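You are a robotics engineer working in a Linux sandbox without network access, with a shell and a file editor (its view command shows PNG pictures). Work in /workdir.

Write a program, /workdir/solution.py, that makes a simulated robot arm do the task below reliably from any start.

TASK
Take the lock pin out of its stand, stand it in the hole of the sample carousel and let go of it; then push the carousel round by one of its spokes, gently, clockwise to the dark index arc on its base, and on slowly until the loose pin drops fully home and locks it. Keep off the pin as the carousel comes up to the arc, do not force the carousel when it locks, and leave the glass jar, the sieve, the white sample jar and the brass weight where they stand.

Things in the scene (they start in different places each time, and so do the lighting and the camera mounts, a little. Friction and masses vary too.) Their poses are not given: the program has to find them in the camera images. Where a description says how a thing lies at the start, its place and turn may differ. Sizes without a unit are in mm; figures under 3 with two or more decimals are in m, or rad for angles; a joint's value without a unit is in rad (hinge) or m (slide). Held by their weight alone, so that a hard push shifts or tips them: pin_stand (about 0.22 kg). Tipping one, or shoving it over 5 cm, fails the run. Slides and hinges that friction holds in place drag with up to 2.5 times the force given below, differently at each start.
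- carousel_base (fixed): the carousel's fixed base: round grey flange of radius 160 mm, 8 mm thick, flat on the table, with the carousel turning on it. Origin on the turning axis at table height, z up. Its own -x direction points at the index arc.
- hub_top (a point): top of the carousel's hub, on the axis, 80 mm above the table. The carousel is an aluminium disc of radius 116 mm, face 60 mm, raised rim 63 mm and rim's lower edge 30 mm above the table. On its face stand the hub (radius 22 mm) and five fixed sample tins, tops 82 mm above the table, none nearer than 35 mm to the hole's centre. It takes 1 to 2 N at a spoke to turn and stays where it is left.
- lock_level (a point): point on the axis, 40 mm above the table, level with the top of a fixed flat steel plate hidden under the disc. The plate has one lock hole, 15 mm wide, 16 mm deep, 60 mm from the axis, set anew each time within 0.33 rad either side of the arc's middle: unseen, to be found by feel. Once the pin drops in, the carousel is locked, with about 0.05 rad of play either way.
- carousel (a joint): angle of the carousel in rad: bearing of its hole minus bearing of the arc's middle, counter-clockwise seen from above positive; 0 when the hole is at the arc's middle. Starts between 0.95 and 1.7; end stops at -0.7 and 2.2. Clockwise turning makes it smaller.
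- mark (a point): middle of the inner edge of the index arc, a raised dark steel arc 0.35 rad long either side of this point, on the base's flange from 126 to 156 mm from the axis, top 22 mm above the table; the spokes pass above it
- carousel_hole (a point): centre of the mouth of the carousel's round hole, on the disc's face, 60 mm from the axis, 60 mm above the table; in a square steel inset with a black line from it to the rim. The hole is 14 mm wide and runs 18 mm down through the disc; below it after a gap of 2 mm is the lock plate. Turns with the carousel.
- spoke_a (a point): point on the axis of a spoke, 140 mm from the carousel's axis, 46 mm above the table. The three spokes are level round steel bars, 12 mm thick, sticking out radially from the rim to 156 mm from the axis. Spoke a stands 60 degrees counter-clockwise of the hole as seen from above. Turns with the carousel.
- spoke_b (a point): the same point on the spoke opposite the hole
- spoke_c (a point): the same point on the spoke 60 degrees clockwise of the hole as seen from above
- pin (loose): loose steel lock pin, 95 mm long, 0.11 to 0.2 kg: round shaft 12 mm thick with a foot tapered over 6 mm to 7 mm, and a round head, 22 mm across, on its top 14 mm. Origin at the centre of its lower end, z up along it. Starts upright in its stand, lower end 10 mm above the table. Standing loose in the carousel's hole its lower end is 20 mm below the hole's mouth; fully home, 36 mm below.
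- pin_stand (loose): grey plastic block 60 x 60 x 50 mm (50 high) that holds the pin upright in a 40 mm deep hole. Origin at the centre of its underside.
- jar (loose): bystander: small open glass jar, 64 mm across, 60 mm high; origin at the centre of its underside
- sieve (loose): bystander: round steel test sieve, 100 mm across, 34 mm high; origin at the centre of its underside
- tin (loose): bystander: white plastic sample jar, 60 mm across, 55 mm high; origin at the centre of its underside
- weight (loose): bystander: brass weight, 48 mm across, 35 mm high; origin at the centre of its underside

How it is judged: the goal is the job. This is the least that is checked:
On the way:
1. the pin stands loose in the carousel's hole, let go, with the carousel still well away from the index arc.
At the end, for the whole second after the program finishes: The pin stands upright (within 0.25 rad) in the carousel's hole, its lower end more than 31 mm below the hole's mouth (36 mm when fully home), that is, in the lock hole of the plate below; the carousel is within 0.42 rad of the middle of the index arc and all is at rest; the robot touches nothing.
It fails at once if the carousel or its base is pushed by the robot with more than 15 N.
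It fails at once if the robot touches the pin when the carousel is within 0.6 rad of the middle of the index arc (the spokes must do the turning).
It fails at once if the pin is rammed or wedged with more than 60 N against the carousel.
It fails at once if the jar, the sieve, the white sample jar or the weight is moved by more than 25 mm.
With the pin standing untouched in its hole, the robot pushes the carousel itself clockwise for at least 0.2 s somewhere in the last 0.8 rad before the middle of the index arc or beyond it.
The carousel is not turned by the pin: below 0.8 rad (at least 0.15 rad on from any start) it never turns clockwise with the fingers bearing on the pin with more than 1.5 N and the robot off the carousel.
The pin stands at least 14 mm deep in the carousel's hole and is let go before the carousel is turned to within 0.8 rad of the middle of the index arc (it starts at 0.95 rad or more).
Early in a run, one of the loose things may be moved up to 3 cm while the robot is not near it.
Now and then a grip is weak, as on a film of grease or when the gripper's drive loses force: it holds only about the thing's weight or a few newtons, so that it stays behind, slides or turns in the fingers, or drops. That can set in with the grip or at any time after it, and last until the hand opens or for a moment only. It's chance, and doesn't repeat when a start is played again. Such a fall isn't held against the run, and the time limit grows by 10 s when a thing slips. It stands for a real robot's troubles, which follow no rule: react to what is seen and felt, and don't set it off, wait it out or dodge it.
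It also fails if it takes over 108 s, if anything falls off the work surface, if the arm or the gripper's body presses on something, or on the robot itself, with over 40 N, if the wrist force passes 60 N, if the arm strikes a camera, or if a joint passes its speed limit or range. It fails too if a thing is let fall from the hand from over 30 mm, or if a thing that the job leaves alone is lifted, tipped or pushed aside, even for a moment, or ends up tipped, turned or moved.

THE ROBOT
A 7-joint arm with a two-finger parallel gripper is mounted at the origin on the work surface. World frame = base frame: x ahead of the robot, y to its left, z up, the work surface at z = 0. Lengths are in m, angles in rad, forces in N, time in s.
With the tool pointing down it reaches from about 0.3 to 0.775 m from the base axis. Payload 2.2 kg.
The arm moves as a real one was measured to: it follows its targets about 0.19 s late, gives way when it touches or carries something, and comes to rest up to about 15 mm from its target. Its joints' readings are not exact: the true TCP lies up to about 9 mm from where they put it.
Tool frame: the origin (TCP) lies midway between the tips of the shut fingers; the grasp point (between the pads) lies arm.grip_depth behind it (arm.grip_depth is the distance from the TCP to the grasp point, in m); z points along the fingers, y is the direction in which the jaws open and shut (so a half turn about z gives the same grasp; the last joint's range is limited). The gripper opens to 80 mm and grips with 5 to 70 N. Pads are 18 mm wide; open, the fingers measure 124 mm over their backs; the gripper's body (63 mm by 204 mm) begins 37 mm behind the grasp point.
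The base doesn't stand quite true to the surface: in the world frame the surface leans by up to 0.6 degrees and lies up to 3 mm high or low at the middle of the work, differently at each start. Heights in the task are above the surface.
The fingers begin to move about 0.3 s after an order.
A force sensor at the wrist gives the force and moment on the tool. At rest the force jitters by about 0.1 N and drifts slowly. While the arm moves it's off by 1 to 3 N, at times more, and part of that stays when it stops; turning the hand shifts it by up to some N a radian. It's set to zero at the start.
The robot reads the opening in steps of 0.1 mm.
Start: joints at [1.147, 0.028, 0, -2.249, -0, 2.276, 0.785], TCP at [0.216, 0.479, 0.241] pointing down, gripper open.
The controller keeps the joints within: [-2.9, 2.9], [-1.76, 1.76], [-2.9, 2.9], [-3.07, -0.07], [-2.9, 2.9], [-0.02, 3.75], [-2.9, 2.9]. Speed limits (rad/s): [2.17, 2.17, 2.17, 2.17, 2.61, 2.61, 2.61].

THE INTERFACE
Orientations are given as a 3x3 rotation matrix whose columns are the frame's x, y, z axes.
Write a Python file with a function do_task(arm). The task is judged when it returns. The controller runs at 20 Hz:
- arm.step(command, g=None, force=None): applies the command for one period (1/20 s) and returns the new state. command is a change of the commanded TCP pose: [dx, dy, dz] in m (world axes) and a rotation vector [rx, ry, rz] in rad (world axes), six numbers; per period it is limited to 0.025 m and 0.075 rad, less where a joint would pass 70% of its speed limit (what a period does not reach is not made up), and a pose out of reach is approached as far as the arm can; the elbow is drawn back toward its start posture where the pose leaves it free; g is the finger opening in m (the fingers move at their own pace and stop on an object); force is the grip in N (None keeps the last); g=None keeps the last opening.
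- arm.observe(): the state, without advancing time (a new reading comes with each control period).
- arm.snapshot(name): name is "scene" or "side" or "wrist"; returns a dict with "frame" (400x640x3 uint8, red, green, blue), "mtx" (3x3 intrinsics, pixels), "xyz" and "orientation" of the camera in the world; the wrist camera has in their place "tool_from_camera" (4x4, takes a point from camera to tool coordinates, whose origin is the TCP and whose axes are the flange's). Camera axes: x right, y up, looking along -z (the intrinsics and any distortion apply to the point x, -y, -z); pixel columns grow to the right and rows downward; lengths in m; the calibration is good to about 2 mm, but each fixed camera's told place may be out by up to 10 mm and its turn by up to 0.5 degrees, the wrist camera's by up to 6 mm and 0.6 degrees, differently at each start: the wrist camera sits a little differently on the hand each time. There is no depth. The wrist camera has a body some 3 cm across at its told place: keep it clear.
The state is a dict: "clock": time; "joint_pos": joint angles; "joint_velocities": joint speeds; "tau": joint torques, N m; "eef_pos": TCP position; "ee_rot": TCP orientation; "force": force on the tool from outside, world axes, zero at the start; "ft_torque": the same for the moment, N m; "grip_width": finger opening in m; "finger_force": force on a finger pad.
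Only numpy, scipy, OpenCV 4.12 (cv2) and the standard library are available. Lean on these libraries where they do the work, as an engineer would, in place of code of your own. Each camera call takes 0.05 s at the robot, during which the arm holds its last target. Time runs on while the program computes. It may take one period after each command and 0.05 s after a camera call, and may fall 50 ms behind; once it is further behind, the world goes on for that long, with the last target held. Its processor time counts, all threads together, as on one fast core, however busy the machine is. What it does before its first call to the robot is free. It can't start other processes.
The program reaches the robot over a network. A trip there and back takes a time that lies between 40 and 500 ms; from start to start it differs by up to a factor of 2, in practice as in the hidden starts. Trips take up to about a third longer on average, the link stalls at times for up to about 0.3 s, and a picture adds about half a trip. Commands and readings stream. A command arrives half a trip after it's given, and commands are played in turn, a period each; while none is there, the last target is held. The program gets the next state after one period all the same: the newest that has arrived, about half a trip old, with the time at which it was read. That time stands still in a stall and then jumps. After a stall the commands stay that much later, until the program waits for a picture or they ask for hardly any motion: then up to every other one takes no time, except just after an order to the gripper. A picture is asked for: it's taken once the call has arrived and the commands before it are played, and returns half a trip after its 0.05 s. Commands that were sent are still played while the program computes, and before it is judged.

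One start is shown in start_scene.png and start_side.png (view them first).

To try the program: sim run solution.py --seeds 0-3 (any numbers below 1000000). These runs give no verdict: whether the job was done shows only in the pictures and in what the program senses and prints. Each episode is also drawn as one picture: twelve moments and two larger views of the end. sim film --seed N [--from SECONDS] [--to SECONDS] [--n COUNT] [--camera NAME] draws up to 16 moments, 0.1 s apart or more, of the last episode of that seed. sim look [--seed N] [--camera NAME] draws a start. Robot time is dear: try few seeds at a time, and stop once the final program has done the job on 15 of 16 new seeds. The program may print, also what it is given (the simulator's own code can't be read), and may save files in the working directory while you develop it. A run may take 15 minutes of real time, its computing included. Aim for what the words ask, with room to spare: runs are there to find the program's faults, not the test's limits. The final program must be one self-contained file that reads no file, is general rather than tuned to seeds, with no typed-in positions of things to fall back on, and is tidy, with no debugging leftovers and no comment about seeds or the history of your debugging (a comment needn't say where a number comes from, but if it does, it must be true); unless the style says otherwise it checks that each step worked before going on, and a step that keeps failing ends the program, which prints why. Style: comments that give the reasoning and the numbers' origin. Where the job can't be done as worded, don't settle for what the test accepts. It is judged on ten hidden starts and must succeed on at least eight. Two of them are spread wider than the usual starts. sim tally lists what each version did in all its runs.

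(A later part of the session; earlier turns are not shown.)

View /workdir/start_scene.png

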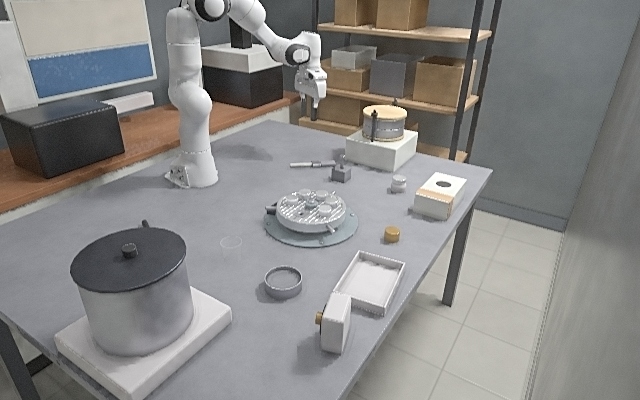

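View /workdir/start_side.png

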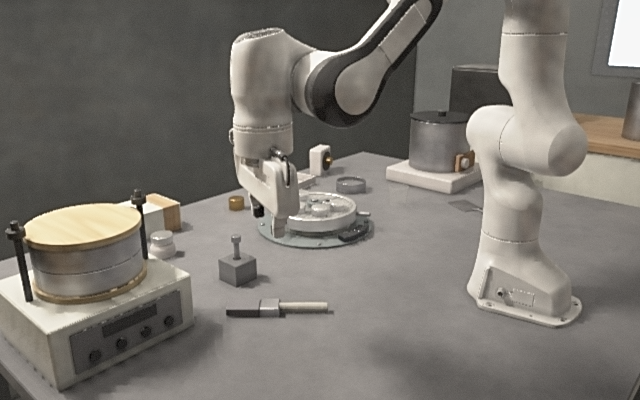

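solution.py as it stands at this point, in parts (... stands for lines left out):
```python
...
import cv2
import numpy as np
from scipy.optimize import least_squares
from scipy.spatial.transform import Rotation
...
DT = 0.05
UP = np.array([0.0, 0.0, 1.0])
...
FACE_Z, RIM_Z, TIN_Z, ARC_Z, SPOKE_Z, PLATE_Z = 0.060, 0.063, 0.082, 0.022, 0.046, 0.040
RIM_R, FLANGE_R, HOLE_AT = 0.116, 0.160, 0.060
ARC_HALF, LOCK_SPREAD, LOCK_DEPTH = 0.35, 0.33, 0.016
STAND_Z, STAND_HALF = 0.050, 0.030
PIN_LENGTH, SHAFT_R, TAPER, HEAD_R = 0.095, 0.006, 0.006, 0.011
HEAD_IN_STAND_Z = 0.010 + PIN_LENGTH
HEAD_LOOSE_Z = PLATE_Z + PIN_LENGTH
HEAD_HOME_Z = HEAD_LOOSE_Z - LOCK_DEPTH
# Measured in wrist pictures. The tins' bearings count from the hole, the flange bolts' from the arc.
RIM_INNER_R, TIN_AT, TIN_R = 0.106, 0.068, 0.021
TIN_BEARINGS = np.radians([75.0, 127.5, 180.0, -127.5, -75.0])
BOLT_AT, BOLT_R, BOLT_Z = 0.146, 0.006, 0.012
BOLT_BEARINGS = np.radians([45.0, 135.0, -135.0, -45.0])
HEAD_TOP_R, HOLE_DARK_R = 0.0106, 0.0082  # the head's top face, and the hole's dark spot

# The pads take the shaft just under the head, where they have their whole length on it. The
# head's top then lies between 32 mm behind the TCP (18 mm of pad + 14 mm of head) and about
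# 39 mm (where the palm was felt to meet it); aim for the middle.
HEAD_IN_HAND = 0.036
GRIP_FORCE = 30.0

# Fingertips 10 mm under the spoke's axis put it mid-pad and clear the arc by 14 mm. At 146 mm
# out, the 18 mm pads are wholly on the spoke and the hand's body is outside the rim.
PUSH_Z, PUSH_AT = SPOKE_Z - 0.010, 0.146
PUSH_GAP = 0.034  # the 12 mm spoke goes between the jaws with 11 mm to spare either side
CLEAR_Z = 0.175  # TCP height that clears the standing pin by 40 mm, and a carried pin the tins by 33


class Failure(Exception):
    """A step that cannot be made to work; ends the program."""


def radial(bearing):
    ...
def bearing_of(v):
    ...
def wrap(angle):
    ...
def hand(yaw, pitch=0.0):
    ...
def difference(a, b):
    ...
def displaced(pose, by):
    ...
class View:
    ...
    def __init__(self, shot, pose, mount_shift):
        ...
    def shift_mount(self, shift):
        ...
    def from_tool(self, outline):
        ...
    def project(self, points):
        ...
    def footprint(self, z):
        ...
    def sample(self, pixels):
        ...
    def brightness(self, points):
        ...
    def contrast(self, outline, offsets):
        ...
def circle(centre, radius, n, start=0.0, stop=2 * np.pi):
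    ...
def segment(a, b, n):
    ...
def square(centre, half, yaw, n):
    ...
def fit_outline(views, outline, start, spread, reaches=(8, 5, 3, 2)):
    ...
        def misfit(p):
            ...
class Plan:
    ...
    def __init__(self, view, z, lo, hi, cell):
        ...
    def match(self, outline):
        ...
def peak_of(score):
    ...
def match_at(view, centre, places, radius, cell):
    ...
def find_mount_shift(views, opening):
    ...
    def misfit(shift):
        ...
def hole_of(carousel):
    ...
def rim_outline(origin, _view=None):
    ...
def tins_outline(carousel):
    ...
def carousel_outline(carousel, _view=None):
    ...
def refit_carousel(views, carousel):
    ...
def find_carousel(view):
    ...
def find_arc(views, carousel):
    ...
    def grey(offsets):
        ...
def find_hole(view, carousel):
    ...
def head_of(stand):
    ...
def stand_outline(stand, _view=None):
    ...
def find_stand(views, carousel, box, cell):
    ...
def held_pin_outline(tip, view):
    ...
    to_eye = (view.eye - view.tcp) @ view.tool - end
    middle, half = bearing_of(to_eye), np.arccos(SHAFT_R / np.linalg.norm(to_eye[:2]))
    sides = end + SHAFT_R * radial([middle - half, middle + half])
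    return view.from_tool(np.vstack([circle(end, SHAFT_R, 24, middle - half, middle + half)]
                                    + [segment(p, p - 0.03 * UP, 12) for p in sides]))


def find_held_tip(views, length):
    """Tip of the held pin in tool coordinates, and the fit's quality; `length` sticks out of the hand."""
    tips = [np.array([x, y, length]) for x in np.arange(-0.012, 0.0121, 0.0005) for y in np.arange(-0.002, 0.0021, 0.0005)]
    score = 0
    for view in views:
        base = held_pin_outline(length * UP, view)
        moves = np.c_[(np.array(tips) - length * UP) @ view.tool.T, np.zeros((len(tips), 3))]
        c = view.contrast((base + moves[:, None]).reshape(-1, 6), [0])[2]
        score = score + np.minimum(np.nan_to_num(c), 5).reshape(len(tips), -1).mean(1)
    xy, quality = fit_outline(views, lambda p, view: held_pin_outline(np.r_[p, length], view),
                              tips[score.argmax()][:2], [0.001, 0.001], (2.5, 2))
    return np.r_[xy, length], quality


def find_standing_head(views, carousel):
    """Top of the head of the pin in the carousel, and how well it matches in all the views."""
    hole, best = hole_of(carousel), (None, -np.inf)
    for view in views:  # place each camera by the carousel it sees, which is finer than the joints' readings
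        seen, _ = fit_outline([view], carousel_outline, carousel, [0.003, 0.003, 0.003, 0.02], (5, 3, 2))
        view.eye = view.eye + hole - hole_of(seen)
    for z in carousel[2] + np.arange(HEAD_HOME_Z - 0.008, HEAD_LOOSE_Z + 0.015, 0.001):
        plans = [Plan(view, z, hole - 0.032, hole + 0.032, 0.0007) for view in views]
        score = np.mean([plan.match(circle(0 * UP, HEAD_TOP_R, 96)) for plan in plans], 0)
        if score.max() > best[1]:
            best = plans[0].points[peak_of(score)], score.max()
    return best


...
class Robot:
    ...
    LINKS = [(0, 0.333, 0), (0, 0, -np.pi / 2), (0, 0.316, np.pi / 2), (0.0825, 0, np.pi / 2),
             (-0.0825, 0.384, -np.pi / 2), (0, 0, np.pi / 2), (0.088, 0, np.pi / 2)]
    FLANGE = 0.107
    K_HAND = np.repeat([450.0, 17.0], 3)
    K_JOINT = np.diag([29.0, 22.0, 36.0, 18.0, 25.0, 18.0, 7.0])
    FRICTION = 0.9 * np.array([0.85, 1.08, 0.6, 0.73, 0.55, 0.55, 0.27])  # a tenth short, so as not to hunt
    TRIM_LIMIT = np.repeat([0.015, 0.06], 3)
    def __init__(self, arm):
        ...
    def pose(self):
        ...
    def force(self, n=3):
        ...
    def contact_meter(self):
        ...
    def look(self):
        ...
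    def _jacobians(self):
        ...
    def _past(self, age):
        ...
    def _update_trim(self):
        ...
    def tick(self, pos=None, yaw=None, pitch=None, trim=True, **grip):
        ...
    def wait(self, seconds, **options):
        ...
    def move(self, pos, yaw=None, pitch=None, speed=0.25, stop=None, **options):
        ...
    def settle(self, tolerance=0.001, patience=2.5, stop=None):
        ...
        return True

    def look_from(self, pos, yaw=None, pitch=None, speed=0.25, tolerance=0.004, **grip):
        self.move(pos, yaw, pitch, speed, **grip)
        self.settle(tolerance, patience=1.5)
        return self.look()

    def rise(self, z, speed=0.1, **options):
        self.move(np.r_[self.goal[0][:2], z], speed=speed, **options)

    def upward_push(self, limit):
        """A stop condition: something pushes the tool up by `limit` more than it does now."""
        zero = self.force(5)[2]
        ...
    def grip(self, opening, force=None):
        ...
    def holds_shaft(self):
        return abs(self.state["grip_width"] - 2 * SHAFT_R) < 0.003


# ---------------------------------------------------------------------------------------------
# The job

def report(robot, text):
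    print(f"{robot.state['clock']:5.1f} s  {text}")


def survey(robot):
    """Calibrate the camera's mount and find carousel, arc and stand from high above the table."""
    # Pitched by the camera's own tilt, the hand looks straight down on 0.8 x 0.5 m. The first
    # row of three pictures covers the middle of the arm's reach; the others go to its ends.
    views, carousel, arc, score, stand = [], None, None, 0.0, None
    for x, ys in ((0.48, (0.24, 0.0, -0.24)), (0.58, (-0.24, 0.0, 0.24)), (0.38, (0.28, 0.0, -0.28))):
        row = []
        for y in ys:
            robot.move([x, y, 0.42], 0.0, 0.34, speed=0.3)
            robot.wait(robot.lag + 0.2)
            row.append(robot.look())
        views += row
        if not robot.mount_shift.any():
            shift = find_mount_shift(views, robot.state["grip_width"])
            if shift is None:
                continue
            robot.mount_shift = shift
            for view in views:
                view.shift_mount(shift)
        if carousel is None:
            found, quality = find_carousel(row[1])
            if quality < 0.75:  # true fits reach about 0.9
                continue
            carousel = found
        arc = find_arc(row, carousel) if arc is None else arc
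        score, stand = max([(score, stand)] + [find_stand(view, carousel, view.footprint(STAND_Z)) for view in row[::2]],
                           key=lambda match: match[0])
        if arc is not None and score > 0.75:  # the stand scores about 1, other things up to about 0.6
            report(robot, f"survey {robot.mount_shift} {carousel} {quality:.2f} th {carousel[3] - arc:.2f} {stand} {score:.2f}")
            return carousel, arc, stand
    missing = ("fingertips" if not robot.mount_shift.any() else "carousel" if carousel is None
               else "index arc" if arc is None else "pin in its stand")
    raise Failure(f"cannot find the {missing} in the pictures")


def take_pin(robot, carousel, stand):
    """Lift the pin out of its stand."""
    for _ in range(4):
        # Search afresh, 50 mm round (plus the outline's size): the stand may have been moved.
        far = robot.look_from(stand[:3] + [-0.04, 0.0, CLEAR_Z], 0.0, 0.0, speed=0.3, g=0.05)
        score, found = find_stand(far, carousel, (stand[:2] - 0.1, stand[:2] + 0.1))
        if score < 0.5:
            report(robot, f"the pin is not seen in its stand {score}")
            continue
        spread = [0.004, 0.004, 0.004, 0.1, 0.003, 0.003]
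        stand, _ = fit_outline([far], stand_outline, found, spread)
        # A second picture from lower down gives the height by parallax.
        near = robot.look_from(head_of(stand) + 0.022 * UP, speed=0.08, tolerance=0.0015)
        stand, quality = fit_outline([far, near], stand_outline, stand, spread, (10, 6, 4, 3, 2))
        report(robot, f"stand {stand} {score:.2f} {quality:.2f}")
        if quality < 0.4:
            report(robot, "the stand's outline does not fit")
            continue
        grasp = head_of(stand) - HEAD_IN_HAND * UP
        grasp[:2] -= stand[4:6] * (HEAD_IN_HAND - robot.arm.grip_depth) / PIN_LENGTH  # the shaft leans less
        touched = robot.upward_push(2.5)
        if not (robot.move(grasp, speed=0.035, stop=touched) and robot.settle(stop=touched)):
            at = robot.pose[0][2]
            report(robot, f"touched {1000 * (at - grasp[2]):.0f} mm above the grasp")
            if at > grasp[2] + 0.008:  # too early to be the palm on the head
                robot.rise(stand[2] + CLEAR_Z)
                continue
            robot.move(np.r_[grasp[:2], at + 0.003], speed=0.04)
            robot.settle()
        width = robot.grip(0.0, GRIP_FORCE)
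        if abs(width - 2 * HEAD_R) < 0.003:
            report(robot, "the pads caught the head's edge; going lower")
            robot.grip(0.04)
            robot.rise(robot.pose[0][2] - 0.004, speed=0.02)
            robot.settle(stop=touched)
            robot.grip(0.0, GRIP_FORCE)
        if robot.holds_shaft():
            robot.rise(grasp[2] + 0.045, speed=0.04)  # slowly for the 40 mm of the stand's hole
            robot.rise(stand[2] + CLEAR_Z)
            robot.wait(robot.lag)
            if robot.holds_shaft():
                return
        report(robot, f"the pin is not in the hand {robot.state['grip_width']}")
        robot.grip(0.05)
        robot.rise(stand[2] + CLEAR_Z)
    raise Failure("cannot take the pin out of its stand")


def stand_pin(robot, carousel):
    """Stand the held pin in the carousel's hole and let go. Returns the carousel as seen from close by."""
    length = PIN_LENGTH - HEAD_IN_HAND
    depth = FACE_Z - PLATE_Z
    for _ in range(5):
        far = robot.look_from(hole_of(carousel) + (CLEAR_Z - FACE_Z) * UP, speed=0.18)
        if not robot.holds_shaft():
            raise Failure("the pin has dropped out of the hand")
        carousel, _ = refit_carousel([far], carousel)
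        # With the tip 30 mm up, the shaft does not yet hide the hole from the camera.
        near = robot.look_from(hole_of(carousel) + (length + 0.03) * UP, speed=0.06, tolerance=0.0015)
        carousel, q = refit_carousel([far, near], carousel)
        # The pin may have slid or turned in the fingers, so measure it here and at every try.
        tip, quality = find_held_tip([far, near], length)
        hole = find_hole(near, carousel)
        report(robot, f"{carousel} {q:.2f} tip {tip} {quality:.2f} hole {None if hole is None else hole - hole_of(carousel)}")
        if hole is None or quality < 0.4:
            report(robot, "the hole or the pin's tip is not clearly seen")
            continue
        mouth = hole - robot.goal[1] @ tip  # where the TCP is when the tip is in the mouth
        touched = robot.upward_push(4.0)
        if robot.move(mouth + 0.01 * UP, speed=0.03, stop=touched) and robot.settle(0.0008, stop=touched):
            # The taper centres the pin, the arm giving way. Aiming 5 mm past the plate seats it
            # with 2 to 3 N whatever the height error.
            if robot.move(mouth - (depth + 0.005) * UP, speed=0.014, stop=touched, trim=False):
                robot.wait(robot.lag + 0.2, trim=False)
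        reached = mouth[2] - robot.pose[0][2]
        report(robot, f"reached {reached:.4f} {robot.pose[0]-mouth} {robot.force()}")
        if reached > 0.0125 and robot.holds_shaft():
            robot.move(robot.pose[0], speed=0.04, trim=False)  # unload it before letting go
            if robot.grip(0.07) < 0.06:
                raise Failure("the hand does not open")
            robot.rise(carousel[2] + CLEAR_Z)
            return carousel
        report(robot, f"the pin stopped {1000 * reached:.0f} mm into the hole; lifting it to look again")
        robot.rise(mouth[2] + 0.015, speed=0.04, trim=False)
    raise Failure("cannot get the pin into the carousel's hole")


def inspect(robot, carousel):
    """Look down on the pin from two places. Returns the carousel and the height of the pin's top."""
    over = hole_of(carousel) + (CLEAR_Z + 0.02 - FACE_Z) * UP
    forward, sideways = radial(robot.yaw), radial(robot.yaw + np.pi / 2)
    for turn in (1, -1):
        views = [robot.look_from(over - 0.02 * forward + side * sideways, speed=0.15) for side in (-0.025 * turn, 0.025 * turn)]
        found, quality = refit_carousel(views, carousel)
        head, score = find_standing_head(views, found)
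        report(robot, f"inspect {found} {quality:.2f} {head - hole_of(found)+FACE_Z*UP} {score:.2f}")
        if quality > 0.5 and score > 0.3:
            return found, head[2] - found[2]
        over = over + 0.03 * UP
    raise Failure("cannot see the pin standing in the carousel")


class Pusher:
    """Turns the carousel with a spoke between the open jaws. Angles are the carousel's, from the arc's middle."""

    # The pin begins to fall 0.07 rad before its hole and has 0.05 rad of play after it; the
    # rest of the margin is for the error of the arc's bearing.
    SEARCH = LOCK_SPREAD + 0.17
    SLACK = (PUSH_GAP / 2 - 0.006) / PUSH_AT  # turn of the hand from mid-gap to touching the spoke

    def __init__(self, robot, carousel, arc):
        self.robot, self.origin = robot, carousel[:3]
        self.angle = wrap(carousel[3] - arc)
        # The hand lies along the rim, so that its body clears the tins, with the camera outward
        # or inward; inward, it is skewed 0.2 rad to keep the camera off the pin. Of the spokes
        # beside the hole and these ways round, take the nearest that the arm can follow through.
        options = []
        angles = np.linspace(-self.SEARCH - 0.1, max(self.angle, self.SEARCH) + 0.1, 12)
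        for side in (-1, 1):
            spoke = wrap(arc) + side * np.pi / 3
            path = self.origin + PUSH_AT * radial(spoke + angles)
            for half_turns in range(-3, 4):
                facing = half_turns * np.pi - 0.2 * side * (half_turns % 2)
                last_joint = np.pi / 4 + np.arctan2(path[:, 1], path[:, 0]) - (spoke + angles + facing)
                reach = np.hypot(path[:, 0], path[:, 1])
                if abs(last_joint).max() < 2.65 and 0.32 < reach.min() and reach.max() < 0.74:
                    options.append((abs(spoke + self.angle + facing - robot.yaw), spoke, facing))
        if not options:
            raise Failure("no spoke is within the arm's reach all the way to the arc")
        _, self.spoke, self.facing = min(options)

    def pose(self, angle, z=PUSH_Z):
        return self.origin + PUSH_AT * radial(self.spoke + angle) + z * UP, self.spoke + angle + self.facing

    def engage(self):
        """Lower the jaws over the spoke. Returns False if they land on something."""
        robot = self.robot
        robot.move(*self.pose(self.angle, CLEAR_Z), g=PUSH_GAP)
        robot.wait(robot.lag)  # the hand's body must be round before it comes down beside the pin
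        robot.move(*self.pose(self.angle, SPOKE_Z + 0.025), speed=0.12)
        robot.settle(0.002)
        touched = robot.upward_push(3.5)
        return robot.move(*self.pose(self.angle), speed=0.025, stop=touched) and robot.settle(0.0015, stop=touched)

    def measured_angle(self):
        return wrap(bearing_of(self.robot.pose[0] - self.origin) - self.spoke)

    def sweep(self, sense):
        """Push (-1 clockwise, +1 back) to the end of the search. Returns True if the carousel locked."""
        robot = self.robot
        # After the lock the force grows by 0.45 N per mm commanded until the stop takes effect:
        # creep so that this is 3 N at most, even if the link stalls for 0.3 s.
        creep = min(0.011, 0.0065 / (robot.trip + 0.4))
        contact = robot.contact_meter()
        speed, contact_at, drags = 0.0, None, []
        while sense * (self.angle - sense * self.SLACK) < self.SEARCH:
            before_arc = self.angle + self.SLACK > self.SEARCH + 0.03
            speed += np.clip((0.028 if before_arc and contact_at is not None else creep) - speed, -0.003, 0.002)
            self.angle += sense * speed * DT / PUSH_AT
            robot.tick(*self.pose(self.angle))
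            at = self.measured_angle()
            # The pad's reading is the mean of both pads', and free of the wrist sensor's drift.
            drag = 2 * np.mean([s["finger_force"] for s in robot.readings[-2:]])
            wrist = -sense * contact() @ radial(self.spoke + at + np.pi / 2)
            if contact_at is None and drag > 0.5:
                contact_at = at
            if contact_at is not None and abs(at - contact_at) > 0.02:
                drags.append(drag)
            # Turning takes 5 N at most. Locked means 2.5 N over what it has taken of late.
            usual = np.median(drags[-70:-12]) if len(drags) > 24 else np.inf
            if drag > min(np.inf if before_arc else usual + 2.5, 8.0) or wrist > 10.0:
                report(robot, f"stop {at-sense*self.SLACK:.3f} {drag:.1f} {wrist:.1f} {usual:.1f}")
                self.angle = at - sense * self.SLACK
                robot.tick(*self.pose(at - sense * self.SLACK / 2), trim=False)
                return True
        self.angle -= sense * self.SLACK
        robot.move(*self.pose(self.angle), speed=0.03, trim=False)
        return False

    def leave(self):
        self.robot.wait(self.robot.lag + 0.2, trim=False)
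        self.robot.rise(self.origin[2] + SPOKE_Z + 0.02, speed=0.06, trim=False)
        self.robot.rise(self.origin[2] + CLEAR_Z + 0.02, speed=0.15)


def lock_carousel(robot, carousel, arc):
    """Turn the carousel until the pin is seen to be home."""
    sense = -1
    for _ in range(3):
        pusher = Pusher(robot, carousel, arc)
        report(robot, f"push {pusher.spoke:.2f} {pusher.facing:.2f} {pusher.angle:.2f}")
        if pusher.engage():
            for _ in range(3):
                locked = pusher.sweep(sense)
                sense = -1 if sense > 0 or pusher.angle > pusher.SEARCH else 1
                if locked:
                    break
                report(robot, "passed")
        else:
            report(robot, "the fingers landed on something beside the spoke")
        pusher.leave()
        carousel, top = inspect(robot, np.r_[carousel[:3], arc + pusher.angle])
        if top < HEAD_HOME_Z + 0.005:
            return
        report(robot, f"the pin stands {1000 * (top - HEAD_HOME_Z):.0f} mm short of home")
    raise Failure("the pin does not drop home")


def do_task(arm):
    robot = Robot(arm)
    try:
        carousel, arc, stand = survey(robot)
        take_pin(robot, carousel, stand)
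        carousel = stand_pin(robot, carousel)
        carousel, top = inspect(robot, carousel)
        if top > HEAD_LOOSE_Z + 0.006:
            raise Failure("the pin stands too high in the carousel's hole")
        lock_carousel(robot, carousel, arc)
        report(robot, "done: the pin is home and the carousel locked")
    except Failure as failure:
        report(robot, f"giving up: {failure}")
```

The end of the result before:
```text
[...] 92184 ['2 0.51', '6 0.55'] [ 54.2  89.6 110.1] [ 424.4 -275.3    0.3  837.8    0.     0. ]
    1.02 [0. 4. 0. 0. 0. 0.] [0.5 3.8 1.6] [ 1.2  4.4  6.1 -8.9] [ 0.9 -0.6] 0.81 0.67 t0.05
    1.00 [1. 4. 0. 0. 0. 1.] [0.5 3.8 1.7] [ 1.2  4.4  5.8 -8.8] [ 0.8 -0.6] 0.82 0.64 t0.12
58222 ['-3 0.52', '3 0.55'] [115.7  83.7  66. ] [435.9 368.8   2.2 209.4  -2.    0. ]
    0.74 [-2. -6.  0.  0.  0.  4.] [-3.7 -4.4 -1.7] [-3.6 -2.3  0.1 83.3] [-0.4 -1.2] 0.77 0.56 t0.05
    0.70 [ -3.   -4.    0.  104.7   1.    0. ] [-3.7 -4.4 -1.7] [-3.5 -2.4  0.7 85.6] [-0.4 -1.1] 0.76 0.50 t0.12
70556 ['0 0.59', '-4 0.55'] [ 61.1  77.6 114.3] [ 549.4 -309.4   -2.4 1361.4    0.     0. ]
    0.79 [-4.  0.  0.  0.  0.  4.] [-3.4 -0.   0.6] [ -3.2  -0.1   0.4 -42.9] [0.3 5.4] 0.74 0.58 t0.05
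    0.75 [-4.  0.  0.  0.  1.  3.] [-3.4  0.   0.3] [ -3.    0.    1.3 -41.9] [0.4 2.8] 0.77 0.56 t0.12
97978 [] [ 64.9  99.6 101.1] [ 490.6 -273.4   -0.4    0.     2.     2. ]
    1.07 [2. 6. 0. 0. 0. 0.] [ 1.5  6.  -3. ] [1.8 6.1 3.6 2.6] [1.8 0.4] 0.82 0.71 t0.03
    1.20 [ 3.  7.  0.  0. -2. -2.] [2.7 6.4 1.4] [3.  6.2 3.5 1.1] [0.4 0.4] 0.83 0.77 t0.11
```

```bash
cd /workdir; python3 - <<'E'
s=open('solution.py').read()
a=s.index('# The pads take the shaft');b=s.index('GRIP_FORCE = ')
s=s[:a]+'''# The pads take the shaft just under the head, where they have their whole length on it. The
# head's top must then lie between about 28 mm behind the TCP (head on the pads) and 42 mm (the palm).
HEAD_IN_HAND = 0.036
# How far the held pin sticks out. By where it met the plate, this was 57 to 64 mm as grasped and
# 68 mm after sliding in a weak grip until its head sat on the pads; take the middle.
STICK_OUT = 0.063
'''+s[b:]
s=s.replace("GRIP_FORCE = 30.0\n","GRIP_FORCE = 30.0  # 15 times the heaviest pin's weight\n")
s=s.replace("and a carried pin the tins by 33\n","and a carried pin the tins by 25\nLAST_PUSH = 99.0  # of the 108 s allowed, this leaves enough to get clear and look at the result\n")
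s=s.replace('''    def rise(self, z, speed=0.1, **options):''','''    def to_height(self, z, speed=0.1, **options):''')
s=s.replace("held_pin_outline(length * UP","held_pin_outline(STICK_OUT * UP")
a=s.index('def find_held_tip');b=s.index('def find_standing_head')
s=s[:a]+'''def find_held_tip(views):
    """Tip of the held pin in tool coordinates, and the fit's quality."""
    # The jaws fix the pin in y, but it may sit or lean to either side along x.
    tries = np.array([(x, y, 0.0) for x in np.arange(-0.012, 0.0121, 0.0005) for y in np.arange(-0.002, 0.0021, 0.0005)])
    score = 0
    for view in views:
        outlines = held_pin_outline(STICK_OUT * UP, view) + np.c_[tries @ view.tool.T, 0 * tries][:, None]
        contrast = view.contrast(outlines.reshape(-1, 6), [0])[2]
        score = score + np.minimum(np.nan_to_num(contrast), 5).reshape(len(tries), -1).mean(1)
    xy, quality = fit_outline(views, lambda p, view: held_pin_outline(np.r_[p, STICK_OUT], view),
                              tries[score.argmax(), :2], [0.001, 0.001], (2.5, 2))
    return np.r_[xy, STICK_OUT], quality


'''+s[b:]
a=s.index('def report(')
s=s[:a]+'''def report(robot, text):
    print(f"{robot.state['clock']:5.1f} s  {text}")


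def survey(robot):
    """Calibrate the camera's mount and find carousel, arc and stand from high above the table."""
    # Pitched by the camera's own tilt, the hand looks straight down on 0.8 x 0.5 m. The first
    # row of three pictures covers the middle of the arm's reach; the others go to its ends.
    views, carousel, arc, best = [], None, None, (0.0, None)
    for x, ys in ((0.48, (0.24, 0.0, -0.24)), (0.58, (-0.24, 0.0, 0.24)), (0.38, (0.28, 0.0, -0.28))):
        row = []
        for y in ys:
            robot.move([x, y, 0.42], 0.0, 0.34, speed=0.3)
            robot.wait(robot.lag + 0.2)
            row.append(robot.look())
        views += row
        if not robot.mount_shift.any():
            shift = find_mount_shift(views, robot.state["grip_width"])
            if shift is None:
                continue
            robot.mount_shift = shift
            for view in views:
                view.shift_mount(shift)
        if carousel is None:
            found, quality = find_carousel(row[1])
            if quality < 0.78:  # true fits reach about 0.9
                continue
            carousel = found
        arc = find_arc(row, carousel) if arc is None else arc
        matches = [find_stand([view], carousel, view.footprint(STAND_Z), 0.002) for view in row[::2]]
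        best = max([best] + matches, key=lambda match: match[0])
        if arc is not None and best[0] > 0.8:  # the stand scores about 1, other things up to about 0.65
            report(robot, f"found the stand, and the carousel {wrap(carousel[3] - arc):.2f} rad from the arc")
            return carousel, arc, best[1]
    missing = ("fingertips" if not robot.mount_shift.any() else "carousel" if carousel is None
               else "index arc" if arc is None else "pin in its stand")
    raise Failure(f"cannot find the {missing} in the pictures")


def locate_pin(robot, carousel, stand, attempt):
    """Measure the stand from close by, ending with the open hand over the pin. None if it is not clearly seen."""
    # Each attempt looks from another side, for other reflections. The search is afresh and
    # reaches 60 mm round (plus the outline's size), since the stand may have been moved.
    aside = 0.04 * radial(np.pi + attempt * np.pi / 2)
    far = robot.look_from(stand[:3] + aside + CLEAR_Z * UP, 0.0, 0.0, speed=0.3, g=0.05)
    score, found = find_stand([far], carousel, (stand[:2] - 0.1, stand[:2] + 0.1), 0.001)
    if score < 0.55:
        return None
    spread = [0.004, 0.004, 0.004, 0.1, 0.003, 0.003]
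    found, _ = fit_outline([far], stand_outline, found, spread)
    # A second picture from lower down gives the height by parallax.
    near = robot.look_from(head_of(found) + 0.022 * UP, speed=0.08, tolerance=0.0015)
    found, quality = fit_outline([far, near], stand_outline, found, spread, (10, 6, 4, 3, 2))
    return found if quality > 0.42 else None  # true fits reach 0.5 or more


def grasp_pin(robot, stand):
    """Go down round the pin and close on its shaft. Returns whether that worked."""
    grasp = head_of(stand) - HEAD_IN_HAND * UP
    grasp[:2] -= stand[4:6] * (HEAD_IN_HAND - robot.arm.grip_depth) / PIN_LENGTH  # the shaft leans out less
    touched = robot.upward_push(2.5)
    if not (robot.move(grasp, speed=0.035, stop=touched) and robot.settle(stop=touched)):
        z = robot.pose[0][2]
        report(robot, f"touched something {1000 * (z - grasp[2]):.0f} mm above the grasp")
        if z > grasp[2] + 0.008:  # too early to be the palm on the head
            return False
        robot.move(np.r_[grasp[:2], z + 0.005], speed=0.04)
        robot.settle()
    if abs(robot.grip(0.0, GRIP_FORCE) - 2 * HEAD_R) < 0.003:
        report(robot, "the pads caught the head's edge; going lower")
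        robot.grip(0.04)
        robot.to_height(robot.pose[0][2] - 0.006, speed=0.02, stop=touched)
        robot.settle(stop=touched)
        robot.grip(0.0, GRIP_FORCE)
    return robot.holds_shaft()


def take_pin(robot, carousel, stand):
    """Lift the pin out of its stand."""
    for attempt in range(4):
        found = locate_pin(robot, carousel, stand, attempt)
        if found is None:
            report(robot, "the pin is not clearly seen in its stand")
        else:
            stand = found
            if grasp_pin(robot, stand):
                robot.to_height(robot.goal[0][2] + 0.05, speed=0.04)  # slowly, out of the 40 mm hole
                robot.to_height(stand[2] + CLEAR_Z)
                robot.wait(robot.lag)
                if robot.holds_shaft():
                    report(robot, "the pin is out of its stand")
                    return
            report(robot, "the pin is not in the hand")
            robot.grip(0.05)
        robot.to_height(stand[2] + CLEAR_Z)
    raise Failure("cannot take the pin out of its stand")


def stand_pin(robot, carousel):
    """Stand the held pin in the carousel's hole and let go. Returns the carousel as seen from close by."""
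    for _ in range(5):
        far = robot.look_from(hole_of(carousel) + (CLEAR_Z - FACE_Z) * UP, speed=0.18)
        if not robot.holds_shaft():
            raise Failure("the pin has dropped out of the hand")
        carousel, _ = refit_carousel([far], carousel)
        # With the tip 30 mm up, the shaft does not yet hide the hole from the camera.
        near = robot.look_from(hole_of(carousel) + (STICK_OUT + 0.03) * UP, speed=0.06, tolerance=0.0015)
        carousel, _ = refit_carousel([far, near], carousel)
        # The pin may have slid or turned in the fingers, so measure it here, and at every try.
        tip, quality = find_held_tip([far, near])
        hole = find_hole(near, carousel)
        if hole is None or quality < 0.4:
            report(robot, "the hole or the pin's tip is not clearly seen")
            continue
        mouth = hole - robot.goal[1] @ tip  # where the TCP is when the tip is in the mouth
        touched = robot.upward_push(4.0)
        if robot.move(mouth + 0.01 * UP, speed=0.03, stop=touched) and robot.settle(0.0008, stop=touched):
            # The taper centres the pin, the arm giving way. Aiming 7 mm past the plate seats
            # even a pin that sticks out least.
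            if robot.move(mouth - (FACE_Z - PLATE_Z + 0.007) * UP, speed=0.014, stop=touched, trim=False):
                robot.wait(robot.lag + 0.2, trim=False)
        # Give or take the 5 mm that the stick-out is unsure by, a seated pin is 20 mm down and
        # one caught on the mouth 6 mm at most.
        depth = mouth[2] - robot.pose[0][2]
        if depth > 0.013 and robot.holds_shaft():
            robot.move(robot.pose[0], speed=0.04, trim=False)  # unload it before letting go
            if robot.grip(0.07) < 0.06:
                raise Failure("the hand does not open")
            report(robot, f"let go of the pin, about {1000 * depth:.0f} mm down the hole")
            robot.to_height(carousel[2] + CLEAR_Z)
            return carousel
        report(robot, f"the pin stopped about {1000 * depth:.0f} mm down the hole; lifting it to look again")
        robot.to_height(mouth[2] + 0.015, speed=0.04, trim=False)
    raise Failure("cannot get the pin into the carousel's hole")


def inspect(robot, carousel):
    """Look down on the pin from two places 100 mm apart. Returns the carousel and the height of the pin's top."""
    over = hole_of(carousel) + (CLEAR_Z + 0.01 - FACE_Z) * UP - 0.02 * radial(robot.yaw)
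    for _ in range(2):
        places = [over + side * radial(robot.yaw + np.pi / 2) for side in (-0.05, 0.05)]
        places.sort(key=lambda place: np.linalg.norm(place - robot.goal[0]))
        views = [robot.look_from(place, speed=0.15, tolerance=0.002) for place in places]
        found, quality = refit_carousel(views, carousel)
        head, score = find_standing_head(views, found)
        if quality > 0.4 and score > 0.33:  # true fits reach about 0.6 and 0.5
            return found, head[2] - found[2]
        over = over + 0.03 * UP
    raise Failure("cannot see the pin standing in the carousel")


class Pusher:
    """Turns the carousel with a spoke between the open jaws. Angles are the carousel's, from the arc's middle."""

    # The pin begins to fall 0.07 rad before its hole and has 0.05 rad of play after it; the
    # rest of the margin is for the errors of the arc's and the hand's bearings.
    SEARCH = LOCK_SPREAD + 0.15
    SLACK = (PUSH_GAP / 2 - 0.006) / PUSH_AT  # turn of the hand from mid-gap to touching the spoke

    def __init__(self, robot, carousel, arc):
        self.robot, self.origin = robot, carousel[:3]
        self.angle = wrap(carousel[3] - arc)
        # The hand lies along the rim, so that its body clears the tins, with the camera outward
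        # or inward; inward, it is skewed 0.2 rad to keep the camera off the pin. Of the three
        # spokes and these ways round, take the nearest that the arm can follow all the way.
        options = []
        angles = np.linspace(-self.SEARCH - 0.1, max(self.angle, self.SEARCH) + 0.1, 12)
        for from_hole, skew in ((-np.pi / 3, 0.2), (np.pi / 3, -0.2), (np.pi, 0.0)):
            spoke = wrap(arc + from_hole)
            path = self.origin + PUSH_AT * radial(spoke + angles)
            reach = np.hypot(path[:, 0], path[:, 1])
            for half_turns in range(-3, 4):
                facing = half_turns * np.pi + skew * (half_turns % 2)
                last_joint = np.pi / 4 + np.arctan2(path[:, 1], path[:, 0]) - (spoke + angles + facing)
                if abs(last_joint).max() < 2.65 and 0.32 < reach.min() and reach.max() < 0.74:
                    options.append((abs(spoke + self.angle + facing - robot.yaw), spoke, facing))
        if not options:
            raise Failure("no spoke is within the arm's reach all the way to the arc")
        _, self.spoke, self.facing = min(options)

    def pose(self, angle, z=PUSH_Z):
        """TCP position and yaw that have the spoke mid-gap at this angle."""
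        return self.origin + PUSH_AT * radial(self.spoke + angle) + z * UP, self.spoke + angle + self.facing

    def engage(self):
        """Lower the jaws over the spoke. Returns False if they land on something."""
        robot = self.robot
        robot.move(*self.pose(self.angle, CLEAR_Z), g=PUSH_GAP)
        robot.wait(robot.lag)  # the hand's body must be round before it comes down beside the pin
        robot.move(*self.pose(self.angle, SPOKE_Z + 0.025), speed=0.12)
        robot.settle(0.002)
        touched = robot.upward_push(3.5)
        return robot.move(*self.pose(self.angle), speed=0.025, stop=touched) and robot.settle(0.0015, stop=touched)

    def sweep(self, sense):
        """Push (-1 clockwise, +1 back) and let up again. Returns why: "blocked", "passed", "missed" or "late"."""
        robot = self.robot
        # At the lock the force grows by 0.45 N per mm commanded until the stop takes effect:
        # creep so that this is 3 N at most, even if the link stalls for 0.3 s.
        creep = min(0.011, 0.0065 / (robot.trip + 0.4))
        wrist_force = robot.contact_meter()
        goal, start, speed, contact_at, drags, outcome = self.angle, self.angle, 0.0, None, [], None
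        while outcome is None:
            before_arc = goal + self.SLACK > self.SEARCH + 0.05
            speed += np.clip((0.028 if before_arc and contact_at is not None else creep) - speed, -0.003, 0.002)
            goal += sense * speed * DT / PUSH_AT
            robot.tick(*self.pose(goal))
            at = wrap(bearing_of(robot.pose[0] - self.origin) - self.spoke)
            # The pad reading is half the push on one pad, and free of the wrist sensor's drift.
            drag = 2 * np.mean([s["finger_force"] for s in robot.readings[-2:]])
            wrist = -sense * wrist_force() @ radial(self.spoke + at + np.pi / 2)
            if contact_at is None and max(drag, wrist - 2.0) > 0.5:
                contact_at = at
            if contact_at is not None:
                self.angle = at + sense * self.SLACK
                if abs(at - contact_at) > 0.02:
                    drags.append(drag)
            # Turning takes 5 N at most. Locked means 2.5 N over what it has taken of late.
            usual = np.median(drags[-70:-12]) if len(drags) > 24 and not before_arc else np.inf
            if drag > min(usual + 2.5, 8.0) or wrist > 10.0:
                outcome = "blocked"
            elif sense * self.angle > self.SEARCH and contact_at is not None:
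                outcome = "passed"
            elif contact_at is None and abs(at - start) > 3 * self.SLACK:
                outcome = "missed"
            elif robot.state["clock"] > LAST_PUSH:
                outcome = "late"
        robot.tick(*self.pose(at - sense * self.SLACK / 2), trim=False)
        robot.wait(robot.lag + 0.2, trim=False)
        report(robot, f"push {outcome} at {self.angle:.2f} rad with {drag:.1f} N")
        return outcome

    def leave(self):
        self.robot.to_height(self.origin[2] + SPOKE_Z + 0.02, speed=0.06, trim=False)
        self.robot.to_height(self.origin[2] + CLEAR_Z + 0.01, speed=0.15)


def lock_carousel(robot, carousel, arc):
    """Turn the carousel until the pin is seen to be home."""
    sense = -1
    for _ in range(3):
        pusher = Pusher(robot, carousel, arc)
        if pusher.engage():
            # A leaning pin can hang by friction and pass over the lock hole, or catch on its far
            # edge. Going the other way rocks it loose.
            while (outcome := pusher.sweep(sense)) == "passed":
                sense = -sense
            if outcome == "blocked" and pusher.angle < pusher.SEARCH:
                sense = -sense
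        else:
            report(robot, "the fingers landed on something beside the spoke")
        pusher.leave()
        carousel, top = inspect(robot, np.r_[carousel[:3], arc + pusher.angle])
        report(robot, f"the pin's top is {1000 * top:.0f} mm up ({1000 * HEAD_HOME_Z:.0f} mm when home)")
        if top < HEAD_HOME_Z + 0.007:  # with only its taper in the lock hole it stands 10 mm higher or more
            return
        if robot.state["clock"] > LAST_PUSH - 10:
            break
    raise Failure("the pin does not drop home")


def do_task(arm):
    robot = Robot(arm)
    try:
        carousel, arc, stand = survey(robot)
        take_pin(robot, carousel, stand)
        carousel = stand_pin(robot, carousel)
        carousel, top = inspect(robot, carousel)
        report(robot, f"the pin's top is {1000 * top:.0f} mm up ({1000 * HEAD_LOOSE_Z:.0f} mm when on the plate)")
        if top > HEAD_LOOSE_Z + 0.01:
            raise Failure("the pin stands too high in the carousel's hole")
        lock_carousel(robot, carousel, arc)
        report(robot, "done: the pin is home and the carousel locked")
    except Failure as failure:
        report(robot, f"giving up: {failure}")
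'''
s=s.replace("self.angle = at + sense * self.SLACK","self.angle = at - sense * self.SLACK")
open('solution.py','w').write(s)
E
cat >> rec.py <<'E'
def _spy(name):
    f=globals()[name]
    def g(*a,**k):
        r=f(*a,**k); print('      ',name,r if name!='find_hole' or r is None else r-hole_of(a[1])); return r
    globals()[name]=g
for _n in('locate_pin','find_held_tip','find_hole','find_standing_head'): _spy(_n)
E
cat > t6.py <<'E'
from solution import *
class R: yaw=0.
bad=0;n=0
for x in(.48,.55,.62,.68):
  for y in(-.2,0,.2):
    f=[]
    for da in np.arange(-1.6,1.61,.1):
      for th in(.95,1.3,1.7):
        try: Pusher(R,np.array([x,y,0,np.pi+da+th]),np.pi+da)
        except Failure: f.append((round(float(da),1),th))
    print(x,y,f)
E
python3 t6.py
```

```text
0.48 -0.2 []
0.48 0 []
0.48 0.2 []
0.55 -0.2 []
0.55 0 []
0.55 0.2 []
0.62 -0.2 [(-1.0, 1.7), (-0.9, 1.7), (-0.8, 1.7), (-0.7, 1.7), (-0.6, 1.7), (1.1, 1.7), (1.2, 1.7), (1.3, 1.7), (1.4, 1.7), (1.5, 1.7), (1.6, 1.7)]
0.62 0 [(-0.3, 1.7)]
0.62 0.2 [(-1.6, 1.3), (-1.6, 1.7), (-0.3, 1.7), (-0.2, 1.7), (-0.1, 1.7), (0.0, 1.7)]
0.68 -0.2 [(-1.4, 1.7), (-1.3, 1.7), (-1.2, 1.7), (-1.1, 1.7), (-1.0, 1.3), (-1.0, 1.7), (-0.9, 1.3), (-0.9, 1.7), (-0.8, 1.3), (-0.8, 1.7), (-0.7, 1.3), (-0.7, 1.7), (-0.6, 0.95), (-0.6, 1.3), (-0.6, 1.7), (-0.5, 0.95), (-0.5, 1.3), (-0.5, 1.7), (-0.4, 0.95), (-0.4, 1.3), (-0.4, 1.7), (0.7, 1.7), (0.8, 1.7), (0.9, 1.7), (1.0, 1.7), (1.1, 1.3), (1.1, 1.7), (1.2, 1.3), (1.2, 1.7), (1.3, 1.3), (1.3, 1.7), (1.4, 0.95), (1.4, 1.3), (1.4, 1.7), (1.5, 0.95), (1.5, 1.3), (1.5, 1.7), (1.6, 0.95), (1.6, 1.3), (1.6, 1.7)]
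0.68 0 [(-0.9, 1.7), (-0.8, 1.7), (-0.7, 1.7), (-0.6, 1.7), (-0.5, 1.3), (-0.5, 1.7), (-0.4, 1.3), (-0.4, 1.7), (-0.3, 1.3), (-0.3, 1.7), (1.2, 1.7), (1.3, 1.7), (1.4, 1.7), (1.5, 1.7), (1.6, 1.3), (1.6, 1.7)]
0.68 0.2 [(-0.8, 1.7), (-0.7, 1.7), (-0.6, 1.7), (-0.5, 1.7), (-0.4, 1.3), (-0.4, 1.7), (-0.3, 1.3), (-0.3, 1.7), (-0.2, 1.3), (-0.2, 1.7), (-0.1, 0.95), (-0.1, 1.3), (-0.1, 1.7), (0.0, 0.95), (0.0, 1.3), (0.0, 1.7), (0.1, 0.95), (0.1, 1.3), (0.1, 1.7), (0.2, 0.95), (0.2, 1.3), (0.2, 1.7), (1.3, 1.7), (1.4, 1.7), (1.5, 1.7), (1.6, 1.7)]
```

```bash
cd /workdir; python3 - <<'E'
s=open('solution.py').read()
a=s.index("        # The hand lies along the rim");b=s.index("    def engage")
s=s[:a]+'''        # The hand lies along the rim, so that its body clears the tins, with the camera outward
        # or inward; inward, it is skewed 0.2 rad to keep the camera off the pin. Of the three
        # spokes and these ways round, take the nearest that the arm can follow all the way. At
        # the last joint's limit the skew may grow to 0.42 rad, which still clears rim and tins.
        options = []
        angles = np.linspace(max(self.angle, self.SEARCH), -self.SEARCH, 12)
        for from_hole, skew in ((-np.pi / 3, 0.2), (np.pi / 3, -0.2), (np.pi, 0.0)):
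            spoke = wrap(arc + from_hole)
            path = self.origin + PUSH_AT * radial(spoke + angles)
            reach = np.hypot(path[:, 0], path[:, 1])
            for half_turns in range(-3, 4):
                square_on = spoke + angles + half_turns * np.pi
                wanted = square_on + skew * (half_turns % 2)
                yaws = self.within_range(wanted, path)
                if abs(yaws - square_on).max() < 0.42 and 0.32 < reach.min() and reach.max() < 0.755:
                    cost = abs(yaws[0] - robot.yaw) + 20 * abs(yaws - wanted).max() + 100 * max(reach.max() - 0.72, 0)
                    options.append((cost, spoke, wanted[0] - spoke - angles[0]))
        if not options:
            raise Failure("no spoke is within the arm's reach all the way to the arc")
        _, self.spoke, self.facing = min(options)

    @staticmethod
    def within_range(yaw, pos):
        """The nearest yaw that keeps the last joint 0.2 rad inside its range of 2.9 either way."""
        middle = np.pi / 4 + np.arctan2(pos[..., 1], pos[..., 0])
        return np.clip(yaw, middle - 2.7, middle + 2.7)

    def pose(self, angle, z=PUSH_Z):
        """TCP position and yaw that have the spoke mid-gap at this angle."""
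        pos = self.origin + PUSH_AT * radial(self.spoke + angle) + z * UP
        return pos, self.within_range(self.spoke + angle + self.facing, pos)

'''+s[b:]
open('solution.py','w').write(s)
E
python3 t6.py; python3 - <<'E'
import pickle,glob,numpy as np
for f in glob.glob('/workdir/d/r_*'):
    log,_=pickle.load(open(f,'rb'));e=[]
    for l in log:
        s=l[4]
        if s['eef_pos'][2]<.06:
            e.append(((np.pi/4+np.arctan2(*s['eef_pos'][1::-1])-np.arctan2(*s['ee_rot'][1::-1,0])-s['joint_pos'][6])+np.pi)%(2*np.pi)-np.pi)
    if e: print(f,np.round([min(e),max(e)],2))
E
cat solution.py rec.py > run.py; sim run run.py --seeds 7,3,10,11,12,13 | grep -v drawn
```

```text
0.48 -0.2 []
0.48 0 []
0.48 0.2 []
0.55 -0.2 []
0.55 0 []
0.55 0.2 []
0.62 -0.2 []
0.62 0 []
0.62 0.2 []
0.68 -0.2 [(-1.2, 1.7), (-1.1, 1.7), (-1.0, 1.7), (-0.9, 1.7), (-0.8, 1.3), (-0.8, 1.7), (-0.7, 1.3), (-0.7, 1.7), (-0.6, 1.3), (-0.6, 1.7), (0.9, 1.7), (1.0, 1.7), (1.1, 1.7), (1.2, 1.7), (1.3, 1.3), (1.3, 1.7), (1.4, 1.3), (1.4, 1.7), (1.5, 1.3), (1.5, 1.7)]
0.68 0 [(-0.7, 1.7), (-0.6, 1.7), (-0.5, 1.7), (1.4, 1.7), (1.5, 1.7), (1.6, 1.7)]
0.68 0.2 [(-0.6, 1.7), (-0.5, 1.7), (-0.4, 1.7), (-0.3, 1.7), (-0.2, 1.3), (-0.2, 1.7), (-0.1, 1.3), (-0.1, 1.7), (0.0, 1.3), (0.0, 1.7), (1.5, 1.7), (1.6, 1.7)]
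/workdir/d/r_70556.pkl [0.   0.06]
/workdir/d/r_81678.pkl [-0.03  0.06]
/workdir/d/r_92184.pkl [-0.02  0.06]
/workdir/d/r_55909.pkl [-0.01  0.04]
/workdir/d/r_96388.pkl [-0.03  0.04]
/workdir/d/r_82955.pkl [-0.01  0.04]
/workdir/d/r_22745.pkl [-0.02  0.05]
/workdir/d/r_58222.pkl [-0.03  0.05]
seed 7: ran (67.75 s, 1.26 s of it while the program computed)
  peaks (forces smoothed over 0.04 s; joint_speed as a share of its limit): {'wrist_N': 7.61, 'joint_speed': 0.4}
  printed:
      8.3 s  found the stand, and the carousel 1.55 rad from the arc
           locate_pin [ 0.4924 -0.2674  0.0031  0.0014  0.0017  0.0004]
     20.5 s  the pin is out of its stand
           find_held_tip (array([-0.001 , -0.0009,  0.063 ]), np.float64(0.8958333333333334))
           find_hole [ 0.0005 -0.0005  0.    ]
     32.6 s  let go of the pin, about 20 mm down the hole
           find_standing_head (array([0.5702, 0.0759, 0.1404]), np.float32(0.5016508))
     38.2 s  the pin's top is 137 mm up (135 mm when on the plate)
     60.3 s  push blocked at 0.14 rad with 5.7 N
           find_standing_head (array([0.5299, 0.152 , 0.1218]), np.float32(0.5603715))
     66.1 s  the pin's top is 119 mm up (119 mm when home)
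     66.1 s  done: the pin is home and the carousel locked
    TAG 97978
seed 3: ran (79.72 s, 1.55 s of it while the program computed)
  peaks (forces smoothed over 0.04 s; joint_speed as a share of its limit): {'wrist_N': 6.35, 'joint_speed': 0.44}
  printed:
      9.0 s  found the stand, and the carousel 1.50 rad from the arc
           locate_pin [ 0.5831  0.3845  0.0062  0.0511 -0.0017  0.    ]
     24.5 s  the pin is out of its stand
           find_held_tip (array([-0.0031, -0.0002,  0.063 ]), np.float64(0.96875))
           find_hole [ 0.0002 -0.0013  0.    ]
     39.0 s  let go of the pin, about 23 mm down the hole
           find_standing_head (array([ 0.5817, -0.1686,  0.1342]), np.float32(0.51796836))
     44.9 s  the pin's top is 136 mm up (135 mm when on the plate)
     71.3 s  push blocked at -0.30 rad with 4.4 N
           find_standing_head (array([ 0.5259, -0.0829,  0.1144]), np.float32(0.4895934))
     77.9 s  the pin's top is 116 mm up (119 mm when home)
     77.9 s  done: the pin is home and the carousel locked
    TAG 15349
seed 10: ran (68.18 s, 1.52 s of it while the program computed)
  peaks (forces smoothed over 0.04 s; joint_speed as a share of its limit): {'wrist_N': 6.47, 'joint_speed': 0.28}
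  printed:
      8.9 s  found the stand, and the carousel 1.27 rad from the arc
           locate_pin [ 0.5797  0.3131  0.0056  1.2605 -0.0007 -0.0012]
     23.4 s  the pin is out of its stand
           find_held_tip (array([-0.0038, -0.0016,  0.063 ]), np.float64(0.84375))
           find_hole [-0.0005 -0.0005  0.    ]
     35.4 s  let go of the pin, about 22 mm down the hole
           find_standing_head (array([ 0.5469, -0.1047,  0.1387]), np.float32(0.5441591))
     41.1 s  the pin's top is 137 mm up (135 mm when on the plate)
     59.7 s  push blocked at 0.16 rad with 4.9 N
           find_standing_head (array([ 0.538 , -0.0322,  0.1273]), np.float32(0.5475226))
     66.4 s  the pin's top is 125 mm up (119 mm when home)
     66.4 s  done: the pin is home and the carousel locked
    TAG 44803
seed 11: ran (76.74 s, 1.23 s of it while the program computed)
  peaks (forces smoothed over 0.04 s; joint_speed as a share of its limit): {'wrist_N': 7.51, 'joint_speed': 0.27}
  printed:
      9.0 s  found the stand, and the carousel 1.66 rad from the arc
           locate_pin [ 0.3696  0.2474 -0.0026  0.0407 -0.0005  0.0002]
     21.8 s  the pin is out of its stand
           find_held_tip (array([-0.0025, -0.0007,  0.063 ]), np.float64(0.9375))
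           find_hole [-0.0008 -0.0005  0.    ]
     36.1 s  let go of the pin, about 22 mm down the hole
           find_standing_head (array([ 0.5483, -0.099 ,  0.1314]), np.float32(0.58021533))
     41.9 s  the pin's top is 135 mm up (135 mm when on the plate)
     68.8 s  push blocked at -0.30 rad with 5.2 N
           find_standing_head (array([0.5415, 0.004 , 0.1146]), np.float32(0.45413923))
     75.1 s  the pin's top is 117 mm up (119 mm when home)
     75.1 s  done: the pin is home and the carousel locked
    TAG 10392
seed 12: ran (74.75 s, 1.57 s of it while the program computed)
  peaks (forces smoothed over 0.04 s; joint_speed as a share of its limit): {'wrist_N': 6.97, 'joint_speed': 0.3}
  printed:
      8.4 s  found the stand, and the carousel 1.63 rad from the arc
           locate_pin [ 0.4405  0.2533  0.0038  1.3231 -0.0017 -0.0007]
     21.4 s  the pin is out of its stand
           find_held_tip (array([-0.0021, -0.0007,  0.063 ]), np.float64(0.875))
           find_hole [-0.001  -0.0007  0.    ]
     34.4 s  let go of the pin, about 19 mm down the hole
           find_standing_head (array([ 0.5981, -0.0094,  0.1361]), np.float32(0.5007904))
     40.3 s  the pin's top is 135 mm up (135 mm when on the plate)
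     66.4 s  push blocked at -0.31 rad with 4.9 N
           find_standing_head (array([0.5731, 0.1068, 0.121 ]), np.float32(0.57663566))
     73.1 s  the pin's top is 119 mm up (119 mm when home)
     73.1 s  done: the pin is home and the carousel locked
    TAG 84509
seed 13: ran (84.02 s, 2.04 s of it while the program computed)
  peaks (forces smoothed over 0.04 s; joint_speed as a share of its limit): {'wrist_N': 7.2, 'joint_speed': 0.36}
  printed:
      8.3 s  found the stand, and the carousel 1.32 rad from the arc
           locate_pin [ 0.4387 -0.2586  0.0034  0.62    0.      0.0015]
     19.4 s  the pin is out of its stand
           find_held_tip (array([-0.0008, -0.0006,  0.063 ]), np.float64(0.78125))
           find_hole [-0.0027  0.0033  0.    ]
     30.2 s  the pin stopped about 9 mm down the hole; lifting it to look again
           find_held_tip (array([-0.0009, -0.0007,  0.063 ]), np.float64(0.84375))
           find_hole [0.    0.002 0.   ]
     39.0 s  the pin stopped about 10 mm down the hole; lifting it to look again
           find_held_tip (array([-0.0009, -0.0007,  0.063 ]), np.float64(0.78125))
           find_hole [0.0017 0.     0.    ]
     49.5 s  let go of the pin, about 13 mm down the hole
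           find_standing_head (array([0.4931, 0.0984, 0.1372]), np.float32(0.5621036))
     54.8 s  the pin's top is 135 mm up (135 mm when on the plate)
     74.1 s  push blocked at 0.09 rad with 4.7 N
           find_standing_head (array([0.4771, 0.1756, 0.1213]), np.float32(0.43968463))
     82.2 s  the pin's top is 120 mm up (119 mm when home)
     82.2 s  done: the pin is home and the carousel locked
    TAG 30161
6 run
```

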